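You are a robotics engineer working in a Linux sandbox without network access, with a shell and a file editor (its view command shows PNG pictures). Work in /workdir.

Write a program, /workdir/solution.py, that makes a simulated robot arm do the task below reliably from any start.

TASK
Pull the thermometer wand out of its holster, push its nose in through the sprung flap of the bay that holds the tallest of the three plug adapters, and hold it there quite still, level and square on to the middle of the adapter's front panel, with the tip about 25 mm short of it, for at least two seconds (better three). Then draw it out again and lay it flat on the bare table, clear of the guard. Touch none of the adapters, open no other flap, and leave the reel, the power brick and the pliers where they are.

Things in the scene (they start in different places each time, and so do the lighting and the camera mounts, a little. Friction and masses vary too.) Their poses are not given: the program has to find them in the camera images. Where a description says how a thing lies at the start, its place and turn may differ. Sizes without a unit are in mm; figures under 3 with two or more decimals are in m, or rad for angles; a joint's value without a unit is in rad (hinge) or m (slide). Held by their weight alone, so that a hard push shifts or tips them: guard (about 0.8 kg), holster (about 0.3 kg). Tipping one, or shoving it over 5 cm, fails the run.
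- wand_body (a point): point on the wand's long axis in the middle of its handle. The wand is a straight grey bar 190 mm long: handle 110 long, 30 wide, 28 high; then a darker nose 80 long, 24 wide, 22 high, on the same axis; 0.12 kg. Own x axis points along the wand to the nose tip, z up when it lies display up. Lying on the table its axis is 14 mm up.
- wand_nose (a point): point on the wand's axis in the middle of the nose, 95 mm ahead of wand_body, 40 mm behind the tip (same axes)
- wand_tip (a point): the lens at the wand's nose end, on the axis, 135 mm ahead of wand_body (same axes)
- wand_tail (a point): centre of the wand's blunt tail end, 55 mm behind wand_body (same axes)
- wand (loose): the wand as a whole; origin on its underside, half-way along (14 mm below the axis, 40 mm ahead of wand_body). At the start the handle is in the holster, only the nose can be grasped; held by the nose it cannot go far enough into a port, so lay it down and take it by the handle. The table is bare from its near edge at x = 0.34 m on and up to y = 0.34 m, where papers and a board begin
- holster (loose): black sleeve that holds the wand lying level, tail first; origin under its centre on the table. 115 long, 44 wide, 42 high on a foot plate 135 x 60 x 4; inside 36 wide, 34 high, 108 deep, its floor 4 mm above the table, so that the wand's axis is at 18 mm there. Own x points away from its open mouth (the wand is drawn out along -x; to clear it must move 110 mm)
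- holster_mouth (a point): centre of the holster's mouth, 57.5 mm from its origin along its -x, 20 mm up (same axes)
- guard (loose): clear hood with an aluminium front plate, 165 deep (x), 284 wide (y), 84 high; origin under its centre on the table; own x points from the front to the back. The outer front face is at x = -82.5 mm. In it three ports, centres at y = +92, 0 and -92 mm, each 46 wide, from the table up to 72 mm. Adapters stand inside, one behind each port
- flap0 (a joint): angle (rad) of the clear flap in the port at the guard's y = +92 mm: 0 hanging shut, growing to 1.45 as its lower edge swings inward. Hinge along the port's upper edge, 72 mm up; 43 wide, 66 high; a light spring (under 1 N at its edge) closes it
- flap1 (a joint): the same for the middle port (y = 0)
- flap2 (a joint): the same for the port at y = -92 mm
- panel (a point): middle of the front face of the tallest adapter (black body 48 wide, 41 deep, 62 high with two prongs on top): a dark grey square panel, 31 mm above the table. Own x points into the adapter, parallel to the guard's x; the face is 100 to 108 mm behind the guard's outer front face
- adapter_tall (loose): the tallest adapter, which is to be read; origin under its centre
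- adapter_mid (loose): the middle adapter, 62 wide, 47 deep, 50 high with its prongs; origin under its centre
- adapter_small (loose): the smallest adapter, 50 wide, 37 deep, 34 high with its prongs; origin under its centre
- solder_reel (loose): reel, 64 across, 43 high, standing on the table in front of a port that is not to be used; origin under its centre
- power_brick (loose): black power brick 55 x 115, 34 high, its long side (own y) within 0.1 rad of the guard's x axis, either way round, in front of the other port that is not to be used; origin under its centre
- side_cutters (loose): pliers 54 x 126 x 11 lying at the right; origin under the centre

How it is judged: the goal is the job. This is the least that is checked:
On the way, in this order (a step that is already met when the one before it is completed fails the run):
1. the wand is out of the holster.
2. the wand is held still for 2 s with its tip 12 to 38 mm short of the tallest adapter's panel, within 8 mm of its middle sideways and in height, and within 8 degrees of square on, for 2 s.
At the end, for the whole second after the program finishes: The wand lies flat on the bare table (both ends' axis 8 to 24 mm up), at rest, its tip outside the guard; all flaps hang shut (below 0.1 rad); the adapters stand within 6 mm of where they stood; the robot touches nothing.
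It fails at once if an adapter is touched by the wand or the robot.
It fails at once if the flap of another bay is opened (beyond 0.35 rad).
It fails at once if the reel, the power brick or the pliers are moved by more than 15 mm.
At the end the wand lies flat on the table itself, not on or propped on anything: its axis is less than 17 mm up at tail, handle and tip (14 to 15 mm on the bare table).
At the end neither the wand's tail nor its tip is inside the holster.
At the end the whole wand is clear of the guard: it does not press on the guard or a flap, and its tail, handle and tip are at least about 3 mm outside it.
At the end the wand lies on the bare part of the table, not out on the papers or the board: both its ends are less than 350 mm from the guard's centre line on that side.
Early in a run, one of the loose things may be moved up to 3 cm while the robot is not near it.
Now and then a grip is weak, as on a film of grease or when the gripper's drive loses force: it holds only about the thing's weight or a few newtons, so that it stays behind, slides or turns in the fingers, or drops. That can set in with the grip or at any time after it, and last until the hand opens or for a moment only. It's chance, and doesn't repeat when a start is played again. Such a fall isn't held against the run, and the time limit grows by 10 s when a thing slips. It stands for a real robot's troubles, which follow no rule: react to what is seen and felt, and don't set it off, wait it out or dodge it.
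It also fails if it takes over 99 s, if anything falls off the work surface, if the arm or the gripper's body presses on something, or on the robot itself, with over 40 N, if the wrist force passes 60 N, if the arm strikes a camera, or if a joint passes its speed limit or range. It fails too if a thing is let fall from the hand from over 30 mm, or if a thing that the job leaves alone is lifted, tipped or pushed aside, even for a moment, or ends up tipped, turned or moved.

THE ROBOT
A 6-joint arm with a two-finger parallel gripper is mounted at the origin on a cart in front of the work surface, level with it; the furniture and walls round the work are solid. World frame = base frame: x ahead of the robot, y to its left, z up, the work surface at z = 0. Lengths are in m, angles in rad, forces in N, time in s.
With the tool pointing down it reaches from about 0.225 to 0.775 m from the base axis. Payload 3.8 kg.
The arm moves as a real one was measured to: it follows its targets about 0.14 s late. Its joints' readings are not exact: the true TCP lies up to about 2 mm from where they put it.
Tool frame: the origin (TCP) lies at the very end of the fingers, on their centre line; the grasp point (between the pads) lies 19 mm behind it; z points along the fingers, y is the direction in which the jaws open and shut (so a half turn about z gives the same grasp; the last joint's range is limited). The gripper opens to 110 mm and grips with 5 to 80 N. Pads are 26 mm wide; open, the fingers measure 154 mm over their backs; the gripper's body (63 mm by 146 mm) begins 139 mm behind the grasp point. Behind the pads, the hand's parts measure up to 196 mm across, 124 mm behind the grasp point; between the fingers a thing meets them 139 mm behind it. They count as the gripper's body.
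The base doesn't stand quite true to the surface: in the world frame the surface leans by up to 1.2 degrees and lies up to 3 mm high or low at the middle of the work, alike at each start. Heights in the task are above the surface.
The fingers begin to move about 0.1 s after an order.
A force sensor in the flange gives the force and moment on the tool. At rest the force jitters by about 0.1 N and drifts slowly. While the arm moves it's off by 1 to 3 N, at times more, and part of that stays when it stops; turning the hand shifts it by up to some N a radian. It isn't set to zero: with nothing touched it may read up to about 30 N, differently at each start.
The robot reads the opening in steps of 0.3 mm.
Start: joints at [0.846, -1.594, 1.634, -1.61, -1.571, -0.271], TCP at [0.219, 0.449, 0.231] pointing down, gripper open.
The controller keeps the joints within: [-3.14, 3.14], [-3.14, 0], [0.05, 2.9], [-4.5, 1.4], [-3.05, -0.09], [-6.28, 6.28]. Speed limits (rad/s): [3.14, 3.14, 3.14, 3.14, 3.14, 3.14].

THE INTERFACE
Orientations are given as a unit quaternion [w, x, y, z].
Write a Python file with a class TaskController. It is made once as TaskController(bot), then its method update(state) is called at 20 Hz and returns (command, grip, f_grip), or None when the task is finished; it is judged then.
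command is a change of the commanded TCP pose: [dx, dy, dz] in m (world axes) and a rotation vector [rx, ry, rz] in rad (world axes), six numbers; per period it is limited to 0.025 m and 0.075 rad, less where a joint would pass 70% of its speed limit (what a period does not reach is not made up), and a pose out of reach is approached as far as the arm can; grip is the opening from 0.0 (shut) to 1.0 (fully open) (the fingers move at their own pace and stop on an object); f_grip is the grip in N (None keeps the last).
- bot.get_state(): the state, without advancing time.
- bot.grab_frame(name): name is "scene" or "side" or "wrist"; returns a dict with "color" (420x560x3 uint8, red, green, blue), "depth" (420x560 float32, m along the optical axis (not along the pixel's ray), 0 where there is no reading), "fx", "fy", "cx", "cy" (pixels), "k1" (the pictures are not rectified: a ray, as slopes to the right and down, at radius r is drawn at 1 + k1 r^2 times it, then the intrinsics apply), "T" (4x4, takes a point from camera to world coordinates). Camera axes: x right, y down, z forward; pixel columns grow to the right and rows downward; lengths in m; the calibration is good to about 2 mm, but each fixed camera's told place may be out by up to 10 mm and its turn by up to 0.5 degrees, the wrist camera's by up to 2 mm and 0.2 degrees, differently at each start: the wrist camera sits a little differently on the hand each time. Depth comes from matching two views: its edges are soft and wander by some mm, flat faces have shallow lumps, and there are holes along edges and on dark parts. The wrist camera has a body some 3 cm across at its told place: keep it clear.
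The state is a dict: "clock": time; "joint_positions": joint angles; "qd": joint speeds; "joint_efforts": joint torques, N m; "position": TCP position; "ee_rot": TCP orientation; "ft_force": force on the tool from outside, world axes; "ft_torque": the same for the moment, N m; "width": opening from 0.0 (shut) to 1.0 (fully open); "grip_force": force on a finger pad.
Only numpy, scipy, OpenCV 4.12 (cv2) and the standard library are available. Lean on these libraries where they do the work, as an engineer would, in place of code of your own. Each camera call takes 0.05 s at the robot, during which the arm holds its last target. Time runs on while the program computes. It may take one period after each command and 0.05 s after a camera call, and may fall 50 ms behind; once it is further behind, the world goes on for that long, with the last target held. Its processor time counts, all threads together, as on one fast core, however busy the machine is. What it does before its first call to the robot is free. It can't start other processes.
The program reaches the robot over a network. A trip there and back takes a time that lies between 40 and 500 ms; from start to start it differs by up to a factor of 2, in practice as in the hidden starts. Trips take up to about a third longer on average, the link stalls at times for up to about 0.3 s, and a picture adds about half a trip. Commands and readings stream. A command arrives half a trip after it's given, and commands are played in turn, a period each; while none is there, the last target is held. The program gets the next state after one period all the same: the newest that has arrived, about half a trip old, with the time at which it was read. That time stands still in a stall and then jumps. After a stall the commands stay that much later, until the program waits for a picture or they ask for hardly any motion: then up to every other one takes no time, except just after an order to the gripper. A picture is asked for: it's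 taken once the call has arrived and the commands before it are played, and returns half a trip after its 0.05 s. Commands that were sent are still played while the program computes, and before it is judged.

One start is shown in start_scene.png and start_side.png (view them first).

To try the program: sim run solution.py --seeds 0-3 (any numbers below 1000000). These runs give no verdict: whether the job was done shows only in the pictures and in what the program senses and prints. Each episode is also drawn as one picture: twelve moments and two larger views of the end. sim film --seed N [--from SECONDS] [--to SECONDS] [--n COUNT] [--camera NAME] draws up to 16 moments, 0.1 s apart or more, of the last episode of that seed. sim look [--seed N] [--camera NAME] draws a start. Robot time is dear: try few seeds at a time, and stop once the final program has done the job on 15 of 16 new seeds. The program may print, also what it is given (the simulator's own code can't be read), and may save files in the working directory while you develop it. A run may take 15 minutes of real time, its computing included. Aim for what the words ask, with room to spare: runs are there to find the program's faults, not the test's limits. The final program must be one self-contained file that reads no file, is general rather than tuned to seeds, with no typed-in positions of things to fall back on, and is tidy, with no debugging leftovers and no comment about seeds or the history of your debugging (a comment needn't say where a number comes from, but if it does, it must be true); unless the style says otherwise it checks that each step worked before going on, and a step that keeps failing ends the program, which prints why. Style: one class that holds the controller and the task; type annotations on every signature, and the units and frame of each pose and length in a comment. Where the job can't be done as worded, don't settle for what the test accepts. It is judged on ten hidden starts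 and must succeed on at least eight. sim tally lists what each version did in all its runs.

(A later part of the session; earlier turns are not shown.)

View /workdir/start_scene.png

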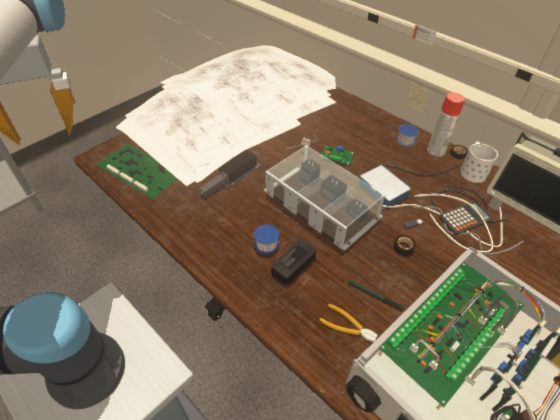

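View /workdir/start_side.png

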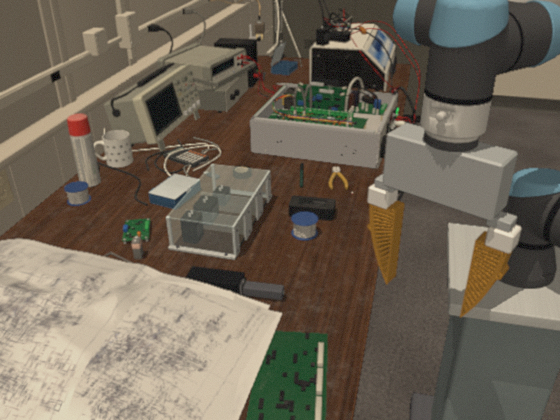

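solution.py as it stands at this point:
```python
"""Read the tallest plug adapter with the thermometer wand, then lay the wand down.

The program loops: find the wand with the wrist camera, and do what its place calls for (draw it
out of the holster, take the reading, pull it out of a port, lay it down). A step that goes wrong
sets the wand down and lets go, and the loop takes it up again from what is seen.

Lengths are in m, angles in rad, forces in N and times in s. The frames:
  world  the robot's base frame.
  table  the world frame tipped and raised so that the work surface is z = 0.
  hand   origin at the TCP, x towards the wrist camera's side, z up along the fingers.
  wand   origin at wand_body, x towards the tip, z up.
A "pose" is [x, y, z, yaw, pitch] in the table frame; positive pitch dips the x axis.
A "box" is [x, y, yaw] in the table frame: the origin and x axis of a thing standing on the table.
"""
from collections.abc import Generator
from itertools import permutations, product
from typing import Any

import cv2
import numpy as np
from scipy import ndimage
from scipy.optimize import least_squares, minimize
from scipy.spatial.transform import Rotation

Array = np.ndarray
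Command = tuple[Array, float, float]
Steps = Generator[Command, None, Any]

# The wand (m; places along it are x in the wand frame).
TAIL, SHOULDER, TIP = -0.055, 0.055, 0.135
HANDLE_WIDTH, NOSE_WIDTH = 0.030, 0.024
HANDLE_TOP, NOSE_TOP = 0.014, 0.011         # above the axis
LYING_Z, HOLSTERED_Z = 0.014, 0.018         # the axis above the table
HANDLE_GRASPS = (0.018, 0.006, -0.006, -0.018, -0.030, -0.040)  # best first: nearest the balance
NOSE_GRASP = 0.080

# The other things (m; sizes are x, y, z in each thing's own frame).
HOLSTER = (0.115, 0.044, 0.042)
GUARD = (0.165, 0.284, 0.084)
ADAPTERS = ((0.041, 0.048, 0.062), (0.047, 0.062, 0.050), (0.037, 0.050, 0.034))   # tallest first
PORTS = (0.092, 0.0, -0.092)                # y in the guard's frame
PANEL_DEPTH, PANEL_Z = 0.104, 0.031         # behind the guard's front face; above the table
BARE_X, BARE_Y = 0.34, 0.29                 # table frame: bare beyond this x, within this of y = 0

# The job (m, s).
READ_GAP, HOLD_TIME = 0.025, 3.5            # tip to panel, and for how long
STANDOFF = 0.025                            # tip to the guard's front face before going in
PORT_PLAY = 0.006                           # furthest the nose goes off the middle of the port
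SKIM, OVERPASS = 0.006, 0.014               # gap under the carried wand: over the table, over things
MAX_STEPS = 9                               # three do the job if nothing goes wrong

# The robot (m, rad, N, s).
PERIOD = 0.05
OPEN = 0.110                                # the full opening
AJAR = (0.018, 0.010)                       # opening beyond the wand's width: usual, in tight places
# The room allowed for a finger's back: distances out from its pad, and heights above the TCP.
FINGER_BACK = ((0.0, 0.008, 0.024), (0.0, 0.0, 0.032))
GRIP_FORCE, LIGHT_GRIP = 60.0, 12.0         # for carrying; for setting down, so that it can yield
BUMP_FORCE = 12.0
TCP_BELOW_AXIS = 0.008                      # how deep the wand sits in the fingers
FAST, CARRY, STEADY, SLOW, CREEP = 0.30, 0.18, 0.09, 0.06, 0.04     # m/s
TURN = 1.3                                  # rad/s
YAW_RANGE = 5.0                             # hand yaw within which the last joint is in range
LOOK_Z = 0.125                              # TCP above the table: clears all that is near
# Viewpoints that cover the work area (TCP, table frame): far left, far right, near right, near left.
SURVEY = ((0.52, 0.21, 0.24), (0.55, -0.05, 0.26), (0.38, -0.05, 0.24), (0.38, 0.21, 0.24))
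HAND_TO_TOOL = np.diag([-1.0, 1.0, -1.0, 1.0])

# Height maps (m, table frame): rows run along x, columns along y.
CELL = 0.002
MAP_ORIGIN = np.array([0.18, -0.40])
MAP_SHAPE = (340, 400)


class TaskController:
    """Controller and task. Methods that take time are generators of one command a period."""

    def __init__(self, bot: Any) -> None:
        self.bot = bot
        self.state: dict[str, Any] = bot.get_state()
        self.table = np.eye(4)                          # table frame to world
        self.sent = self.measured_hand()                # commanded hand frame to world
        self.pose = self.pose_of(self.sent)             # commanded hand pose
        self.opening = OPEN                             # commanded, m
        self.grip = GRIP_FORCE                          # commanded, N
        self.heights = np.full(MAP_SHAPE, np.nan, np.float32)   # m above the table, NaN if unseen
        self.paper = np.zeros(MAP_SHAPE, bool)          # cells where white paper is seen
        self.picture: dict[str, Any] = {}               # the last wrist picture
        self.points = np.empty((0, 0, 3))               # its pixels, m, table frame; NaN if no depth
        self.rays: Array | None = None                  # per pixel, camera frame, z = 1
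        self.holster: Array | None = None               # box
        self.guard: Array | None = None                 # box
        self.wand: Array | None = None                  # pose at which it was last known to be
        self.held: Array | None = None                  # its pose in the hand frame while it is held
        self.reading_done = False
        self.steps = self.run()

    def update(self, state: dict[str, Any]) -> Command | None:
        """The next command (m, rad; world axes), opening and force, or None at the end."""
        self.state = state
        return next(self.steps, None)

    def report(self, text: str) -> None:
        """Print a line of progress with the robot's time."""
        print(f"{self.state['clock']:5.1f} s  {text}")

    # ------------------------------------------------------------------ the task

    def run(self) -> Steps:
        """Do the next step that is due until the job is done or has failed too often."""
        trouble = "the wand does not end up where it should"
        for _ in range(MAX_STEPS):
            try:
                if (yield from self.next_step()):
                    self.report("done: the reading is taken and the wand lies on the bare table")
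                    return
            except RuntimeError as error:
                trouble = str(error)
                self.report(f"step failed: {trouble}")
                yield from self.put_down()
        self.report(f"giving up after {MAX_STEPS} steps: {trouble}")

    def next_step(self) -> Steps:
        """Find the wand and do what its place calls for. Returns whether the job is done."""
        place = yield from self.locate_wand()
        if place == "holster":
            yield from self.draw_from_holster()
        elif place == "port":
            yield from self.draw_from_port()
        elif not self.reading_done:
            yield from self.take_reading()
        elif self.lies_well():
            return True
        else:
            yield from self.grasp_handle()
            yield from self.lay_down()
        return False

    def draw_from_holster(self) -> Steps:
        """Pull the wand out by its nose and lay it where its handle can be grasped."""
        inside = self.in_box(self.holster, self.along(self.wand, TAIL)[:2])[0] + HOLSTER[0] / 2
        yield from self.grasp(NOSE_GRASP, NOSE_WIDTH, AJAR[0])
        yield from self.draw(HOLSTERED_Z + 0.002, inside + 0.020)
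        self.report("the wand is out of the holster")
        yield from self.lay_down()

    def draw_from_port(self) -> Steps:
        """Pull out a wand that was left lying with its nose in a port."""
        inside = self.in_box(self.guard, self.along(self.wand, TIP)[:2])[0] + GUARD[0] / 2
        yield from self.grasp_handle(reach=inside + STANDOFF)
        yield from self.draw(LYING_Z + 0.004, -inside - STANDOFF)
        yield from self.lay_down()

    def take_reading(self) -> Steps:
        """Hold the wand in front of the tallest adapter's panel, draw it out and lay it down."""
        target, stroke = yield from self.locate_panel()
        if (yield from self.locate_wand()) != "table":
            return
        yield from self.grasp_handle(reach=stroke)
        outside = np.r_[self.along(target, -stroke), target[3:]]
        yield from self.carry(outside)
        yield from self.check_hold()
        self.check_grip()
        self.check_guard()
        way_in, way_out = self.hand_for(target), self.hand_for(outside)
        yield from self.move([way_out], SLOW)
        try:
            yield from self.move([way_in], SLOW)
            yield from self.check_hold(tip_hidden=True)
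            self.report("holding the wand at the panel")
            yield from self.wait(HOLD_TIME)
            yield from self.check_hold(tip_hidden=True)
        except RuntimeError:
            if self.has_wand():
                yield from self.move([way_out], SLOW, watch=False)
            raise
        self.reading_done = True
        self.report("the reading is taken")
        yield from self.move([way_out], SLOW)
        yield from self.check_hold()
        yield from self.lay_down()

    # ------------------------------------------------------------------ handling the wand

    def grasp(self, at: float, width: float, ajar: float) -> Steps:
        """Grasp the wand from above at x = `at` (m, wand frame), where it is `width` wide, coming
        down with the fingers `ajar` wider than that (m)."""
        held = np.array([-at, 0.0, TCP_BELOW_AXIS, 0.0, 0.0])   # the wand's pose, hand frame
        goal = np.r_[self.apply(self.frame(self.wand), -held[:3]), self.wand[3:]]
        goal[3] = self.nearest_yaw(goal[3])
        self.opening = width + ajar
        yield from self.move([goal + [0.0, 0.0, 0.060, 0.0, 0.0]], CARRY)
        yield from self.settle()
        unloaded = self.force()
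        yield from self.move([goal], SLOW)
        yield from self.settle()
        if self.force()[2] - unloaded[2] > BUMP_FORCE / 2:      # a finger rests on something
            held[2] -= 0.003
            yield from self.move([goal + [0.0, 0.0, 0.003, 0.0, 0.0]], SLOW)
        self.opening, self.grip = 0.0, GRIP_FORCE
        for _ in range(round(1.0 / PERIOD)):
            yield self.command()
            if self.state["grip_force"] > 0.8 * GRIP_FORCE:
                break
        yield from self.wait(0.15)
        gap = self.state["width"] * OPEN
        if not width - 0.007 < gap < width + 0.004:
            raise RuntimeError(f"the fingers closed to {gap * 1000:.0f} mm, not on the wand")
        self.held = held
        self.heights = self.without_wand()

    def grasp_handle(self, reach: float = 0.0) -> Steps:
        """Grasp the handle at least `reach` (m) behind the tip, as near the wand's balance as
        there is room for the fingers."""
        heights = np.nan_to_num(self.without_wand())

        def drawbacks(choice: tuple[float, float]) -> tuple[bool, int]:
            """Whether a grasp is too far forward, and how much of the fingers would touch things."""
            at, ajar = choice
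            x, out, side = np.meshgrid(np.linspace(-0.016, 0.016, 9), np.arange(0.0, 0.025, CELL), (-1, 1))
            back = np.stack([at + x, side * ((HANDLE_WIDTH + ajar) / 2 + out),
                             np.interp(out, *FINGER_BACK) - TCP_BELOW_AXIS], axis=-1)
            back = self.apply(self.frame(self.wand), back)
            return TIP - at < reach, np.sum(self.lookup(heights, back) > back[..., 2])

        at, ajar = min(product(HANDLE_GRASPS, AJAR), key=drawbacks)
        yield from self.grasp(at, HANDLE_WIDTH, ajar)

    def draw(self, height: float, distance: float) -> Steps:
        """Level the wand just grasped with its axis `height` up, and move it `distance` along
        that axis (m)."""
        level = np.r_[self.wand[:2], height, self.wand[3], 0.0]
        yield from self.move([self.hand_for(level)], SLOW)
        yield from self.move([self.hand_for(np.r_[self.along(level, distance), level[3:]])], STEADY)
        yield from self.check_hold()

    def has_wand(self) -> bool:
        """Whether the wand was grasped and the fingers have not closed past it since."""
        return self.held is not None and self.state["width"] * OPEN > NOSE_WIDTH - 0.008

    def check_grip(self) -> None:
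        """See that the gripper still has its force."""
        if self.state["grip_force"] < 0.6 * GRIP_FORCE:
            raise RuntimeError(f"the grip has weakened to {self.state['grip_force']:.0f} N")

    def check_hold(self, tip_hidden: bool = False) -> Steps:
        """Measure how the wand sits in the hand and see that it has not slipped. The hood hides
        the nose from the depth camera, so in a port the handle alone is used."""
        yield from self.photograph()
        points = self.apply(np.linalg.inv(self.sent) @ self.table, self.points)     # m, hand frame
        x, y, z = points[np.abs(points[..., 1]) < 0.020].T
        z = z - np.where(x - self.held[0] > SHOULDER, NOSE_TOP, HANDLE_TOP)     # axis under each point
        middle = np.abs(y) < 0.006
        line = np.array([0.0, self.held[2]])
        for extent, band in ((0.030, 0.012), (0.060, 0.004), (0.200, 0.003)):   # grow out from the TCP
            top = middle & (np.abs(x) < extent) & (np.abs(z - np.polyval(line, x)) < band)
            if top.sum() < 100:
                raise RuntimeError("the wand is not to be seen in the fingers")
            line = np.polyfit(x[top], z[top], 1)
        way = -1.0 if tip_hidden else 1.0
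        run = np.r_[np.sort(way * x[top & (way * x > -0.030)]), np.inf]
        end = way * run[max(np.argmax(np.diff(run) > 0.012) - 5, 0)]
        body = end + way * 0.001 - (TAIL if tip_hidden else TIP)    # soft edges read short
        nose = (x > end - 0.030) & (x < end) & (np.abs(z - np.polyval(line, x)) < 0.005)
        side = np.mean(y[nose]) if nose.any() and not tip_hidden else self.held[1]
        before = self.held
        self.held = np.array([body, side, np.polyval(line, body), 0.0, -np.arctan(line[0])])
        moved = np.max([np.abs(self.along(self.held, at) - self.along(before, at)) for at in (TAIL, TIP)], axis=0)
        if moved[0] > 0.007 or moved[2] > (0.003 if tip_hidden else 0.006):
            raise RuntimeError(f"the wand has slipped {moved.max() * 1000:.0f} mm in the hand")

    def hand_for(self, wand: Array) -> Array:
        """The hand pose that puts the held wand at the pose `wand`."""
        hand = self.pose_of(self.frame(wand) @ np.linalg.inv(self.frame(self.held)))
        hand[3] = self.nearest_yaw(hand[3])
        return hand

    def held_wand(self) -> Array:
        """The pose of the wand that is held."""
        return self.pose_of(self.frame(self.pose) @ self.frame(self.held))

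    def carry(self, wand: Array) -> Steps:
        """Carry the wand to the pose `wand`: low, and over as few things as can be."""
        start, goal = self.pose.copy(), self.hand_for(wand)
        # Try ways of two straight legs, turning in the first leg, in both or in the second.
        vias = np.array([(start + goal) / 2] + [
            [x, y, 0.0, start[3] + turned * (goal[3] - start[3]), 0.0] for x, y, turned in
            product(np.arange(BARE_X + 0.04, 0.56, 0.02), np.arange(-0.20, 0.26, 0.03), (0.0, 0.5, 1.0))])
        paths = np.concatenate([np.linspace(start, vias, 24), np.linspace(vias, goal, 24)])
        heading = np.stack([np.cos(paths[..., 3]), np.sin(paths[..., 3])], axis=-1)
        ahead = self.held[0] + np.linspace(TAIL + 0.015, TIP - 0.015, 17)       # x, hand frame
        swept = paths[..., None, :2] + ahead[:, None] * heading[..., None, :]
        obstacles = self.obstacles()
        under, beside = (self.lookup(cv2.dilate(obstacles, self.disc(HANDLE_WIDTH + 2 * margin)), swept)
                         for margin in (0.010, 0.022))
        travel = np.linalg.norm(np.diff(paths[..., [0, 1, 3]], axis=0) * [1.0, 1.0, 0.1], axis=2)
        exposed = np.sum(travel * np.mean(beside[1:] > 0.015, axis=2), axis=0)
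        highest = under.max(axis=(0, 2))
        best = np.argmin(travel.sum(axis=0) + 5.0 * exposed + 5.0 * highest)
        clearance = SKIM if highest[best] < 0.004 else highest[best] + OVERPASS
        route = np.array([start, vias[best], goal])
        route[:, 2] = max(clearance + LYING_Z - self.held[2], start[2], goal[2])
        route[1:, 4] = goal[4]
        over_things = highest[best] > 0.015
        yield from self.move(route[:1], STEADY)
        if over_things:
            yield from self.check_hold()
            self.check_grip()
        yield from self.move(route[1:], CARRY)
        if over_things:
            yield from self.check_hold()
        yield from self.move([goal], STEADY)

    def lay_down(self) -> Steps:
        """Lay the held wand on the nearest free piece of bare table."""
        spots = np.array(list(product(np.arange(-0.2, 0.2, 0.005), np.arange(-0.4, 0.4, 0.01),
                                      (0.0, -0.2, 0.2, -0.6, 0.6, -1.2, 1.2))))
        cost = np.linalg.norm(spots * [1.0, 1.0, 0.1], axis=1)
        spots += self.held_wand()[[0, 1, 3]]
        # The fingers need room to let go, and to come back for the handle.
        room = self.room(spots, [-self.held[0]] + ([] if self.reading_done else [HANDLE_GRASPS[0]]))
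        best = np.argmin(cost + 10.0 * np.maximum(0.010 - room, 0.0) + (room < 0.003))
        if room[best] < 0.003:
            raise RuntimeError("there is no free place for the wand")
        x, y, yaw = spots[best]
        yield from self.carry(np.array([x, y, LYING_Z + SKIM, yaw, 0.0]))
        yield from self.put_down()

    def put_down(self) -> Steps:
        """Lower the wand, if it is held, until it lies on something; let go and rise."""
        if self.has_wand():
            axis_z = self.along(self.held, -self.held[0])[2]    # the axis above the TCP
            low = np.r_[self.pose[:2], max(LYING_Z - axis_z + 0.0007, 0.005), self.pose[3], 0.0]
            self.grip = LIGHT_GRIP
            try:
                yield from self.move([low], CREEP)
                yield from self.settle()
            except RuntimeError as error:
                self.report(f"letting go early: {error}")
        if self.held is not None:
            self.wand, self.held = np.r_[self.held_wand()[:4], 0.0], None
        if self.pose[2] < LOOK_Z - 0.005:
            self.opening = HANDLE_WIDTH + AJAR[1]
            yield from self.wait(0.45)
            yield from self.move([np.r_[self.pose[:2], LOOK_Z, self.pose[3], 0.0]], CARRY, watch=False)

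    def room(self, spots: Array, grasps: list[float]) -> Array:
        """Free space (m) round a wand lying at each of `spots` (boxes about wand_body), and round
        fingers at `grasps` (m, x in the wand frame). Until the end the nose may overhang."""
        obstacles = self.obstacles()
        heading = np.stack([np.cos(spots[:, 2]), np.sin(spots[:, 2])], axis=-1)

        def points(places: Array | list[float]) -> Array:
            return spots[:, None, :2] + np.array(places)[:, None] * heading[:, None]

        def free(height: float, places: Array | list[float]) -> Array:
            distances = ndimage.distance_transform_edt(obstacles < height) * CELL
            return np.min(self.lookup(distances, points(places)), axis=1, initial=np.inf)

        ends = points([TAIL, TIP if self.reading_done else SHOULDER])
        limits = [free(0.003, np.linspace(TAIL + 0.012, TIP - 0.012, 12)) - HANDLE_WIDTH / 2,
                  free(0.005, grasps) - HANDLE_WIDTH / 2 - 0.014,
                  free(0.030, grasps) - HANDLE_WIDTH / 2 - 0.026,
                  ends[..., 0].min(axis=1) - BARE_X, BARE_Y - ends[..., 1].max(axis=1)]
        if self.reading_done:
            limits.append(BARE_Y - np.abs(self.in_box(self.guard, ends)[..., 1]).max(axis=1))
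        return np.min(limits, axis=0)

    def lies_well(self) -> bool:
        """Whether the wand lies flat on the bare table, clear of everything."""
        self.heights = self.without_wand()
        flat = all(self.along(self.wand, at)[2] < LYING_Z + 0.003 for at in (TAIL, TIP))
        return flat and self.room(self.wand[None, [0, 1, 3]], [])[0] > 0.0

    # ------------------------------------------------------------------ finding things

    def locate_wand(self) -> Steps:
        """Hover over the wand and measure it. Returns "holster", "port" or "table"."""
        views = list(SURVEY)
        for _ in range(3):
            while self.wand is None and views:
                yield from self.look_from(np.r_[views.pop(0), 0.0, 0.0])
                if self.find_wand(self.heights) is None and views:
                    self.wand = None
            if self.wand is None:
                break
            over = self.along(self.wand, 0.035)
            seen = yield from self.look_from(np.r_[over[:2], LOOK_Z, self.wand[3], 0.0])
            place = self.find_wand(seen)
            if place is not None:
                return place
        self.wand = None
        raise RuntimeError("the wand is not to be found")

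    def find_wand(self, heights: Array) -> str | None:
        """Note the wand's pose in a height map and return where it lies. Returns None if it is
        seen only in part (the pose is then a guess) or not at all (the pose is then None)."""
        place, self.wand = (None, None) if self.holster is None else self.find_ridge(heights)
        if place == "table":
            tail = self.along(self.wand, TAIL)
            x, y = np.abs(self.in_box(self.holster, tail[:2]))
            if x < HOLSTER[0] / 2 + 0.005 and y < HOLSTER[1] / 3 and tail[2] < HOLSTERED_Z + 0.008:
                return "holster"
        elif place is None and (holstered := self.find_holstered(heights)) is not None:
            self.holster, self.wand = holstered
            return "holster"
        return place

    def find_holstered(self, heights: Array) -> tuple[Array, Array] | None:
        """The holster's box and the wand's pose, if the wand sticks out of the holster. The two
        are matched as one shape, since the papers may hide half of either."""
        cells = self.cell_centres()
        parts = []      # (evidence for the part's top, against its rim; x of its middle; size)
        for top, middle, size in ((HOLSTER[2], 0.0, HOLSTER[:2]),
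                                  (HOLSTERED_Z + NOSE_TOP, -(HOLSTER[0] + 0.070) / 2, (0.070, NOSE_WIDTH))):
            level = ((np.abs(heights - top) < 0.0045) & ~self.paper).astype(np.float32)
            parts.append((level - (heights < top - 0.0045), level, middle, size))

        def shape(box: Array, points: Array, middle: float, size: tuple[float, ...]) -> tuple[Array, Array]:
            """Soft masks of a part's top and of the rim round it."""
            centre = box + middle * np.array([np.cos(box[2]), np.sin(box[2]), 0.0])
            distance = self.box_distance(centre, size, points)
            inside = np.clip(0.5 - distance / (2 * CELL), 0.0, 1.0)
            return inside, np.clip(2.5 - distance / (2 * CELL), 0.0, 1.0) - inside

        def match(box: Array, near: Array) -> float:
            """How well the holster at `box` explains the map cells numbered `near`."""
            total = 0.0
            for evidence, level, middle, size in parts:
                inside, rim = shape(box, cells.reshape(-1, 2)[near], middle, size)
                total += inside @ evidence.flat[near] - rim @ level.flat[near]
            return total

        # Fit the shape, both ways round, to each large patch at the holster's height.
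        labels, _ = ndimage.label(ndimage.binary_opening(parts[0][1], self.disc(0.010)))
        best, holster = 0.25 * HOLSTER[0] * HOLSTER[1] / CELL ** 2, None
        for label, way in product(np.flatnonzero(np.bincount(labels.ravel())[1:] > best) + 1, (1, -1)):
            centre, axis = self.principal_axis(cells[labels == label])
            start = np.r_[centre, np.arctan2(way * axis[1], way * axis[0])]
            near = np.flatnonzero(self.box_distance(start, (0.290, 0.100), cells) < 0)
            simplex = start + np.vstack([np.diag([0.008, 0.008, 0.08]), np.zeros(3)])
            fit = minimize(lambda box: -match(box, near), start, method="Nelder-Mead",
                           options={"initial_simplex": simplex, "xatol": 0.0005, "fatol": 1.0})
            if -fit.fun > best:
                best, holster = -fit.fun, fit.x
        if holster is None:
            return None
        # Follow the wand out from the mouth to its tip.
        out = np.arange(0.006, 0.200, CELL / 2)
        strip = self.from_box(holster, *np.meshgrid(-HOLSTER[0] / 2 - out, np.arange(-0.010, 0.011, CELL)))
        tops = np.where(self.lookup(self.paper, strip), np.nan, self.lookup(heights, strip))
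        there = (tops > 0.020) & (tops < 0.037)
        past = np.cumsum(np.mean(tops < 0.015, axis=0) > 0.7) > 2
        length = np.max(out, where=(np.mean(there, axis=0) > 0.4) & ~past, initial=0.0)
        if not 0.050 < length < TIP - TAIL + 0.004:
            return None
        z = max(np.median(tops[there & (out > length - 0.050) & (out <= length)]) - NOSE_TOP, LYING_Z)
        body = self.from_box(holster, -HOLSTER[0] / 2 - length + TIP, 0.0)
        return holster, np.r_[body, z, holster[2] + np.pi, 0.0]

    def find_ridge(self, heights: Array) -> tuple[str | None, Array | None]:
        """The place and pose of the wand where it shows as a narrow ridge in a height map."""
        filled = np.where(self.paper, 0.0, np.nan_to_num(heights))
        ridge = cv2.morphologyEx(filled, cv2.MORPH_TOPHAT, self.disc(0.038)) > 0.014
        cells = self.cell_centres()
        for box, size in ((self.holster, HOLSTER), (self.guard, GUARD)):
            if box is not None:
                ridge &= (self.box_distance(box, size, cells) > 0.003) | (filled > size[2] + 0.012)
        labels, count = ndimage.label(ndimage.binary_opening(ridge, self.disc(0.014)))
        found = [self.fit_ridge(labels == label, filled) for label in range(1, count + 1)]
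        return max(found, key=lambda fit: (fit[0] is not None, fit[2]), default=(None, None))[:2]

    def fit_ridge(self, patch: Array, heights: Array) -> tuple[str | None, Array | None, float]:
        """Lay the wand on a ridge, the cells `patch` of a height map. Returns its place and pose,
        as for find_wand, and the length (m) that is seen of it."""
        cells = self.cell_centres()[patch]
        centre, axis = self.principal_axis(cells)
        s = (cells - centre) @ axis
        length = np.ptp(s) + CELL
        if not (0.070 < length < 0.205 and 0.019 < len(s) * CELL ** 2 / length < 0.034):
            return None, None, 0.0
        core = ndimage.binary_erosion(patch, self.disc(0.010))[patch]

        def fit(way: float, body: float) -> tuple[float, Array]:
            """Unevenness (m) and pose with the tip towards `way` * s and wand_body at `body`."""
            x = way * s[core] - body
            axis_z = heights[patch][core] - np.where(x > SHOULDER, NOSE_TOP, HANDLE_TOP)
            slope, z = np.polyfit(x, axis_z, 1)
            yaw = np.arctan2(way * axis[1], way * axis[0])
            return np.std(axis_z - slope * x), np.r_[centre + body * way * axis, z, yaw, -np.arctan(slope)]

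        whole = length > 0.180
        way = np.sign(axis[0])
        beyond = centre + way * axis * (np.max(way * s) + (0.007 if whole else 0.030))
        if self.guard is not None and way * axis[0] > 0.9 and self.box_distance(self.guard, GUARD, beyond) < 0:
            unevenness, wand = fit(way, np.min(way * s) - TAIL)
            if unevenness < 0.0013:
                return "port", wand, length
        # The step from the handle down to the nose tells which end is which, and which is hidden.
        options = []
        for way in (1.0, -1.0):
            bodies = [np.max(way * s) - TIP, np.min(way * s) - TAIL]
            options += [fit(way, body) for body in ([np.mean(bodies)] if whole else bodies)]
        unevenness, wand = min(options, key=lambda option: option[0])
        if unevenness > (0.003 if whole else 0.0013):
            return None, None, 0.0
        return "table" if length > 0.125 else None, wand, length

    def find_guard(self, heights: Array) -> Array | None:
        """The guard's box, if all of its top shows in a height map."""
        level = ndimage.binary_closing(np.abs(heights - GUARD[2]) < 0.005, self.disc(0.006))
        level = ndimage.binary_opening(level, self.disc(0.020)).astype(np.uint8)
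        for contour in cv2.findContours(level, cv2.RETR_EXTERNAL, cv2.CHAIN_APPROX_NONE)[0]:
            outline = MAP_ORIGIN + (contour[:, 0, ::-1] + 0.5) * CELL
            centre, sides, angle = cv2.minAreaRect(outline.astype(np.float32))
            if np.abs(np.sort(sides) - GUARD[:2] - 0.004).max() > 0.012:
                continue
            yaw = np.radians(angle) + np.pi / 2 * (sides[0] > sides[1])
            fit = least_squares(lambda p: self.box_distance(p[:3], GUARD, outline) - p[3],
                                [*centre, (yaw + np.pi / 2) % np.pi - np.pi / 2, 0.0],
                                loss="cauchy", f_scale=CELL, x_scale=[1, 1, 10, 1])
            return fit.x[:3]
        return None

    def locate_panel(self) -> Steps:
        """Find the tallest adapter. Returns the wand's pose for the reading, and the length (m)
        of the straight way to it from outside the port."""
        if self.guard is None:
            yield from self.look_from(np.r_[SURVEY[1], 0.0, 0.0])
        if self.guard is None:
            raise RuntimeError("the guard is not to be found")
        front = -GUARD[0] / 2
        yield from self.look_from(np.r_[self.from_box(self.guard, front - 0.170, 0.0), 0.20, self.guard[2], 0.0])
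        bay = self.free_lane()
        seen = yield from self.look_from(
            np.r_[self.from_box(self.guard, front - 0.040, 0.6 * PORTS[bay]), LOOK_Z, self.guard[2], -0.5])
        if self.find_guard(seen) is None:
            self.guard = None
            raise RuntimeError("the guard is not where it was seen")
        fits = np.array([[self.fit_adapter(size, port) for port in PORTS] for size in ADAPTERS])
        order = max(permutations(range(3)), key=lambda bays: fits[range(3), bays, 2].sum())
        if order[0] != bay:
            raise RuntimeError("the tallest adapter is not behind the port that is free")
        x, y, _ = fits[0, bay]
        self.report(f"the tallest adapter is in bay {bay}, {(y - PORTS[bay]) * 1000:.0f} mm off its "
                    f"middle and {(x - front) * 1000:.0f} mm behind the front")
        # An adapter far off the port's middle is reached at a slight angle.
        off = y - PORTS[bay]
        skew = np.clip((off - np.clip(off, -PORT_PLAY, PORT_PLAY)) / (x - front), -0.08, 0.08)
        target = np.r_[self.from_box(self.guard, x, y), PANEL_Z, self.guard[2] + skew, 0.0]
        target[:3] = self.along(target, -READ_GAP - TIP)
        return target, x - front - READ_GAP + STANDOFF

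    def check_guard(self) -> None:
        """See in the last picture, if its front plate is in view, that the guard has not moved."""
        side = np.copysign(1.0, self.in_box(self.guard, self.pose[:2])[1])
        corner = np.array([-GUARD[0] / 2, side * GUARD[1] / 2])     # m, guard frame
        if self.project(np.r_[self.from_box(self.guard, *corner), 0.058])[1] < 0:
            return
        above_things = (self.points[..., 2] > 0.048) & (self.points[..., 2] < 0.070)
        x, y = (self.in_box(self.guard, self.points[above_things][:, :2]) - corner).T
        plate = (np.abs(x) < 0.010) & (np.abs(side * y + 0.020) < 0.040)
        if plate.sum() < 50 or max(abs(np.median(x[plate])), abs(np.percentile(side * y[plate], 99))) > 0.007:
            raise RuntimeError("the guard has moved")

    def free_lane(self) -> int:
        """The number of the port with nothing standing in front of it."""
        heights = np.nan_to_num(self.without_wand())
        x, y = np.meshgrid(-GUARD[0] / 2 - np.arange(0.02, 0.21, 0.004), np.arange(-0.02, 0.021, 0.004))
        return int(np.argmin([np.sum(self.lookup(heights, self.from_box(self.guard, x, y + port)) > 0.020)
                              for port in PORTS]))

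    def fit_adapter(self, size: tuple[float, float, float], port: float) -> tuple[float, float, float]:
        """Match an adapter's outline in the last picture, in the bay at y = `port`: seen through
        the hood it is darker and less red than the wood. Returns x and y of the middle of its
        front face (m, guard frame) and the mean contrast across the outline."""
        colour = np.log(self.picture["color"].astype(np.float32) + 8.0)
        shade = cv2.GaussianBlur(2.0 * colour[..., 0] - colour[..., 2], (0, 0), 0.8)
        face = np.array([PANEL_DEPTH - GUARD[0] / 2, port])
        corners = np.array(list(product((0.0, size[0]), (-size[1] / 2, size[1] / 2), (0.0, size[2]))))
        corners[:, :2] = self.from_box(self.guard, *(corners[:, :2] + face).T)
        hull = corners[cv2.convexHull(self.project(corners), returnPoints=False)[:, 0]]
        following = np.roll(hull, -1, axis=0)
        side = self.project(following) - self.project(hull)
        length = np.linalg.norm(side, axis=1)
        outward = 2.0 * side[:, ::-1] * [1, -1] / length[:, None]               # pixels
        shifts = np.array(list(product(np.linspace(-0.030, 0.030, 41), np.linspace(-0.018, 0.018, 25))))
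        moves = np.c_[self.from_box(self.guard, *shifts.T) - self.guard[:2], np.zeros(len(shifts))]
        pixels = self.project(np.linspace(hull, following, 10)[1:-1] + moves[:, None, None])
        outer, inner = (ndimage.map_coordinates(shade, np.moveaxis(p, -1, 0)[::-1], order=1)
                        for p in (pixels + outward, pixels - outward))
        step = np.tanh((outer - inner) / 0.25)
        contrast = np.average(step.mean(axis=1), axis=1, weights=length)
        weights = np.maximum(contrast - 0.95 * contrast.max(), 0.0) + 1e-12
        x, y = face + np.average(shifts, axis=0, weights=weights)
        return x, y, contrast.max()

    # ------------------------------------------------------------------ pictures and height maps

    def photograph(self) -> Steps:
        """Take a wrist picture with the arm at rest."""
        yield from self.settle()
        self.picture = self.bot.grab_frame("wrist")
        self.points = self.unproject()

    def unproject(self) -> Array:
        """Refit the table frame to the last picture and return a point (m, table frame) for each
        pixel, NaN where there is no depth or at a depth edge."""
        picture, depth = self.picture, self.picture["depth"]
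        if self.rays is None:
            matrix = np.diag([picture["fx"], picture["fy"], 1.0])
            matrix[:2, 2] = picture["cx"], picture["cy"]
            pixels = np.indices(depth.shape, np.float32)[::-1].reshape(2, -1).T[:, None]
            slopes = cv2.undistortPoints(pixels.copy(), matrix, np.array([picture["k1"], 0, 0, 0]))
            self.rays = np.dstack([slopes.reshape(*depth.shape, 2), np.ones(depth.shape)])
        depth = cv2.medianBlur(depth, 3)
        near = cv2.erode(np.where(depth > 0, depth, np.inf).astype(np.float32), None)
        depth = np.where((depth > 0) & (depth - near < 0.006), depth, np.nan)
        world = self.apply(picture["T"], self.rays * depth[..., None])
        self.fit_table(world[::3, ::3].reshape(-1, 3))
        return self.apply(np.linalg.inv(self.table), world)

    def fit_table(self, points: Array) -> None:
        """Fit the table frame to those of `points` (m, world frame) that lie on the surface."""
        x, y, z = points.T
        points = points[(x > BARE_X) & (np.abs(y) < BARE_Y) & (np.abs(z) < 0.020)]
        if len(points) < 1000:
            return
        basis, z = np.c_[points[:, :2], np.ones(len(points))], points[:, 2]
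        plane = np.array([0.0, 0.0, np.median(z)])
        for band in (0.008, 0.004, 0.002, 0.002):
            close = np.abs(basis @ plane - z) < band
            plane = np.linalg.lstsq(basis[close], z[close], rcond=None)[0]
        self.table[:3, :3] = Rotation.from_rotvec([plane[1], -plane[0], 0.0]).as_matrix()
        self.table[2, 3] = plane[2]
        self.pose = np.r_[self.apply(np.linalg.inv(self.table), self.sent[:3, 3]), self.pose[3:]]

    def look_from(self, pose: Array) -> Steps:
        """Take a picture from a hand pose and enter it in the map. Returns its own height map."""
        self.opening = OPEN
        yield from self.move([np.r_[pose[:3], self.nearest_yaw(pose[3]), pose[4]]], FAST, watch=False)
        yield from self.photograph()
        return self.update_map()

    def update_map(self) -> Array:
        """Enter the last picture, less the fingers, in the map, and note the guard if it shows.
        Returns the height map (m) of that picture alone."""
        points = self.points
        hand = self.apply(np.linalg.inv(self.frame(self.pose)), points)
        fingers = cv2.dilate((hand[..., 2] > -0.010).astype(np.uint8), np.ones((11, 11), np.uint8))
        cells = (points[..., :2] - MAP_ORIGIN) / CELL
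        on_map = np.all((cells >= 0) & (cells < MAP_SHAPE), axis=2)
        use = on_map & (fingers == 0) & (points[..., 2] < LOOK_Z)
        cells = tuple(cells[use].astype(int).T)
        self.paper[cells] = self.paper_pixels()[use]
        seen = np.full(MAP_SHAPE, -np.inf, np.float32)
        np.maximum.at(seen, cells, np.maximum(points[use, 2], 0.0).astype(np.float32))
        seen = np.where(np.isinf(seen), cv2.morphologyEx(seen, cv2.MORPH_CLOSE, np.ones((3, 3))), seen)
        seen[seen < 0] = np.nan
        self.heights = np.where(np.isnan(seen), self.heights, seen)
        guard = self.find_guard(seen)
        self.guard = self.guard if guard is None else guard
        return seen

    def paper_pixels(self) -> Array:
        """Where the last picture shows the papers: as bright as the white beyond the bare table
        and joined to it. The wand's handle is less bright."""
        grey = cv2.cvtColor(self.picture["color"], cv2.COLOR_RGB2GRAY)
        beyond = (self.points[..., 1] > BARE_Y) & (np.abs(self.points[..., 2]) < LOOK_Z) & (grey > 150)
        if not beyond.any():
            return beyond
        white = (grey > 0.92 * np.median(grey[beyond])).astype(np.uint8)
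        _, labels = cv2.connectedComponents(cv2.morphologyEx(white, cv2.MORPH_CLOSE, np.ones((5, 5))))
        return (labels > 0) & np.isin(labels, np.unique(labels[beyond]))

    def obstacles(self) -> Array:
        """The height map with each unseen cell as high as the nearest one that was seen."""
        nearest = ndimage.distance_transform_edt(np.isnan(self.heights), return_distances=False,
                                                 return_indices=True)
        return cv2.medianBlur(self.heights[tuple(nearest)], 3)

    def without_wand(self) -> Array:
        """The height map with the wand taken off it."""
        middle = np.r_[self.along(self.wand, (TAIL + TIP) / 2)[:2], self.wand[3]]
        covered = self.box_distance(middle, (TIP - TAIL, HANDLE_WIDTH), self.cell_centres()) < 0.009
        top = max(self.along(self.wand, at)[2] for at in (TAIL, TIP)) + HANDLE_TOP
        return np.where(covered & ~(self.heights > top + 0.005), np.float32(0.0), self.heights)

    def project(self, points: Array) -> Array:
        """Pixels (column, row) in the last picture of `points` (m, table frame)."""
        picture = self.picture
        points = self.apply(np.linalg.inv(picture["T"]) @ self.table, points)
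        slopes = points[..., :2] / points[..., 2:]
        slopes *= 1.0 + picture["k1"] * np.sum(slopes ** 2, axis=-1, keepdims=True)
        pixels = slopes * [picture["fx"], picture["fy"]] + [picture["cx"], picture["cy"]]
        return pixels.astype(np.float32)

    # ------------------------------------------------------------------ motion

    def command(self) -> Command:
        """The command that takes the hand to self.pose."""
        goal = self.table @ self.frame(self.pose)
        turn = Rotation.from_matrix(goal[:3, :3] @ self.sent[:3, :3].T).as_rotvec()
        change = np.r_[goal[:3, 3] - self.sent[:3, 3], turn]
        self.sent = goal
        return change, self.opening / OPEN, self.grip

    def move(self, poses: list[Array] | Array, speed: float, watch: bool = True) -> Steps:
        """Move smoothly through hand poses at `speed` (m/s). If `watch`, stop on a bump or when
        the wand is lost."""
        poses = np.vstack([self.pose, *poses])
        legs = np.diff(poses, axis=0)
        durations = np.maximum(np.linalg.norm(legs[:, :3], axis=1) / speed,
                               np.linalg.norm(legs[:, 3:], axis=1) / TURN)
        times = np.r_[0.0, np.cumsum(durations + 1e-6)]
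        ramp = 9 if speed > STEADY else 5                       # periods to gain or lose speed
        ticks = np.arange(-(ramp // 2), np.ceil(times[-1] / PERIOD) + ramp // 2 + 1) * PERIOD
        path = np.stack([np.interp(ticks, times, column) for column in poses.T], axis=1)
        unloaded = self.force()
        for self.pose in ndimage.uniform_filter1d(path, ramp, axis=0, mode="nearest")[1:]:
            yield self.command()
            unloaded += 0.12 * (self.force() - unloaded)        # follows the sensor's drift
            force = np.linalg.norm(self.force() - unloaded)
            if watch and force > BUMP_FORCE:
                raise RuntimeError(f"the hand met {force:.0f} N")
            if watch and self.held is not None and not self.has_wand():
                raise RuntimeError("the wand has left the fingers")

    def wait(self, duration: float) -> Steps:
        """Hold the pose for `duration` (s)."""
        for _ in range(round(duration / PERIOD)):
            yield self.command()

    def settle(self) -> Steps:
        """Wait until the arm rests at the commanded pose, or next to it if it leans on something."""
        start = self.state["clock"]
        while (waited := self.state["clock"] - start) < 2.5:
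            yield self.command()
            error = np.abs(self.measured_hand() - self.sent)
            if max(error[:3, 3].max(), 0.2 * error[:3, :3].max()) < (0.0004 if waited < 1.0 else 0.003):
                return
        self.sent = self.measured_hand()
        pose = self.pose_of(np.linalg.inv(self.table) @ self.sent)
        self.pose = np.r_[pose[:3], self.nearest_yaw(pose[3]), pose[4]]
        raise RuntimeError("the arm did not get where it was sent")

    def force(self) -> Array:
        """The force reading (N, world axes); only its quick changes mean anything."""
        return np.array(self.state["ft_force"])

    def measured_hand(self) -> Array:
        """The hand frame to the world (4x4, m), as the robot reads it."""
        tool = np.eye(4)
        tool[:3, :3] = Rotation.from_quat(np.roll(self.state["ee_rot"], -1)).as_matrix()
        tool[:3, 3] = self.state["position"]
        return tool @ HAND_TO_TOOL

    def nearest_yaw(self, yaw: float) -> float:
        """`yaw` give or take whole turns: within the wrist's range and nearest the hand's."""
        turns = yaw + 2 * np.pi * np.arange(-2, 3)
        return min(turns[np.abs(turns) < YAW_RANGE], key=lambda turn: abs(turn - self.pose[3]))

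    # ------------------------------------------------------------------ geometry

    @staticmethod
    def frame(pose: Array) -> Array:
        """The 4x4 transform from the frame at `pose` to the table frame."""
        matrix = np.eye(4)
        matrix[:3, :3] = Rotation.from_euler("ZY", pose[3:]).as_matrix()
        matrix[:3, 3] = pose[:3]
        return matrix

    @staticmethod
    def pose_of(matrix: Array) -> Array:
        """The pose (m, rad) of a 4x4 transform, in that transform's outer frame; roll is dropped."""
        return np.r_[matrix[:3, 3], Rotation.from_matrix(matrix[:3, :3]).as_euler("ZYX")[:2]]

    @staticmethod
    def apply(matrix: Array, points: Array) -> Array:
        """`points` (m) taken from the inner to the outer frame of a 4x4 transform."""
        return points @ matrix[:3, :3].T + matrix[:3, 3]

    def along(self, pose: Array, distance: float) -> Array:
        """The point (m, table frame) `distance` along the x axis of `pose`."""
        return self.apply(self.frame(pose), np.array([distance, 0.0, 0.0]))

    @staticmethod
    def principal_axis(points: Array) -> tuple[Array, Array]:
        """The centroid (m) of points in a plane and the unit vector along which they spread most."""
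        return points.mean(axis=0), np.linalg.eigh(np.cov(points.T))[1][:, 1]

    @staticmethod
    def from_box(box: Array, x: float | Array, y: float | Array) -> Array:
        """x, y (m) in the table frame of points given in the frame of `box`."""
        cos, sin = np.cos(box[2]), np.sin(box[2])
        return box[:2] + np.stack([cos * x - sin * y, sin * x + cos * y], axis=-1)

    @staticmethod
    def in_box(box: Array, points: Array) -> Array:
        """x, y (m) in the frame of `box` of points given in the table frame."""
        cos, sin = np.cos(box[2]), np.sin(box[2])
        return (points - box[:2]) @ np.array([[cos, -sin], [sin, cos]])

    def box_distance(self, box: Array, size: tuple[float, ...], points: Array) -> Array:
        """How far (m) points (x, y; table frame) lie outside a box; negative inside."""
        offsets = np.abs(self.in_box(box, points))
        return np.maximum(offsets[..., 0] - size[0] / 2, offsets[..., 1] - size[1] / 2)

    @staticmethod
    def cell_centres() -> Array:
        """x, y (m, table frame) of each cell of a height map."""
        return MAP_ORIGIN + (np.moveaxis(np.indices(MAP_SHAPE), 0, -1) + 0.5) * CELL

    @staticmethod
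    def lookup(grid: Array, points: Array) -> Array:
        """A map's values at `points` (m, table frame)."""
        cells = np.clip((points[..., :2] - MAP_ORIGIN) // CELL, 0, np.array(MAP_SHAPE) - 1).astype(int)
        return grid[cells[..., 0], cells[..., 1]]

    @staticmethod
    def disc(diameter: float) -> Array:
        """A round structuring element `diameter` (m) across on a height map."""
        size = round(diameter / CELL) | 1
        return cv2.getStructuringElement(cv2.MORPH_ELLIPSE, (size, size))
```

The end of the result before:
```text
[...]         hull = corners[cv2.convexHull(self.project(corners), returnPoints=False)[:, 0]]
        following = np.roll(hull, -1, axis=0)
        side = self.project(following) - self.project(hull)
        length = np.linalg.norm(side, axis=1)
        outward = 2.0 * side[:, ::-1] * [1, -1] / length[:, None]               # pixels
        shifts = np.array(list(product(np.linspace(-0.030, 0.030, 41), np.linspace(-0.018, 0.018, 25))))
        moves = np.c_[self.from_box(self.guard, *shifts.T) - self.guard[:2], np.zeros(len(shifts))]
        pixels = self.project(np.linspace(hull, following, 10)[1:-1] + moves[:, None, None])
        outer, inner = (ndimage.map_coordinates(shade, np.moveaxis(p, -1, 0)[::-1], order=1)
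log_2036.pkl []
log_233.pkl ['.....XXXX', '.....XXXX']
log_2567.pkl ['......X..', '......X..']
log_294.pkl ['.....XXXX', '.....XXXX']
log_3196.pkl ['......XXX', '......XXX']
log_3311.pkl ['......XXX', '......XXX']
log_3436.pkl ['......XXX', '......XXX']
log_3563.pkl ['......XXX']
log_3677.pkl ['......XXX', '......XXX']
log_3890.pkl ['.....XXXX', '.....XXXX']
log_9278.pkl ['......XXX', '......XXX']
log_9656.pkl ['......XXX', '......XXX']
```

```bash
cd /workdir; python3 - <<'E'
s=open('solution.py').read()
def rep(a,b):
    global s
    assert s.count(a)==1,(s.count(a),a)
    s=s.replace(a,b)
rep("for at in (TAIL, TIP)], axis=0)\n        if moved","for at in (TAIL, TIP)],\n                       axis=0)\n        if moved")
rep('''        if self.guard is not None and way * axis[0] > 0.9 and self.box_distance(self.guard, GUARD, beyond) < 0:
''','''        at_guard = self.guard is not None and self.box_distance(self.guard, GUARD, beyond) < 0
        if at_guard and way * axis[0] > 0.9:
''')
rep('''        yield from self.look_from(np.r_[self.from_box(self.guard, front - 0.170, 0.0), 0.20, self.guard[2], 0.0])
        bay = self.free_lane()
''','''        # Look down on what stands before the ports, then at a slant in through the hood.
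        yield from self.look_from(
            np.r_[self.from_box(self.guard, front - 0.170, 0.0), 0.20, self.guard[2], 0.0])
        bay = self.free_lane()
''')
rep("        way = -1.0 if tip_hidden else 1.0\n","        # The end that shows is where the top face breaks off.\n        way = -1.0 if tip_hidden else 1.0\n")
rep("        whole = length > 0.180\n","        # A ridge that runs up to the guard's front is a wand with its nose in a port.\n        whole = length > 0.180\n")
open('solution.py','w').write(s)
E
sim run solution.py --seeds 100-103
```

```text
seed 100: ran (48.68 s, 0.76 s of it while the program computed)
  peaks (forces smoothed over 0.04 s; joint_speed as a share of its limit): {'wrist_N': 1.96, 'joint_speed': 0.56}
  printed:
     11.1 s  the wand is out of the holster
     21.6 s  the tallest adapter is in bay 1, -2 mm off its middle and 106 mm behind the front
     36.7 s  holding the wand at the panel
     40.4 s  the reading is taken
     47.1 s  done: the reading is taken and the wand lies on the bare table
seed 101: ran (49.38 s, 0.63 s of it while the program computed)
  peaks (forces smoothed over 0.04 s; joint_speed as a share of its limit): {'wrist_N': 2.2, 'joint_speed': 0.55}
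  printed:
     11.2 s  the wand is out of the holster
     21.9 s  the tallest adapter is in bay 2, -3 mm off its middle and 106 mm behind the front
     37.2 s  holding the wand at the panel
     41.0 s  the reading is taken
     47.8 s  done: the reading is taken and the wand lies on the bare table
seed 102: ran (47.49 s, 0.61 s of it while the program computed)
  peaks (forces smoothed over 0.04 s; joint_speed as a share of its limit): {'wrist_N': 1.78, 'joint_speed': 0.59}
  printed:
     11.0 s  the wand is out of the holster
     20.0 s  the tallest adapter is in bay 1, -2 mm off its middle and 109 mm behind the front
     35.0 s  holding the wand at the panel
     38.7 s  the reading is taken
     46.0 s  done: the reading is taken and the wand lies on the bare table
seed 103: ran (45.53 s, 0.6 s of it while the program computed)
  peaks (forces smoothed over 0.04 s; joint_speed as a share of its limit): {'wrist_N': 1.83, 'joint_speed': 0.51}
  printed:
     10.9 s  the wand is out of the holster
     20.2 s  the tallest adapter is in bay 0, -3 mm off its middle and 108 mm behind the front
     33.0 s  holding the wand at the panel
     36.8 s  the reading is taken
     44.0 s  done: the reading is taken and the wand lies on the bare table
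seed 100 drawn, picture: /workdir/pics/film_30_100.png
seed 101 drawn, picture: /workdir/pics/film_30_101.png
seed 102 drawn, picture: /workdir/pics/film_30_102.png
seed 103 drawn, picture: /workdir/pics/film_30_103.png
4 run
```

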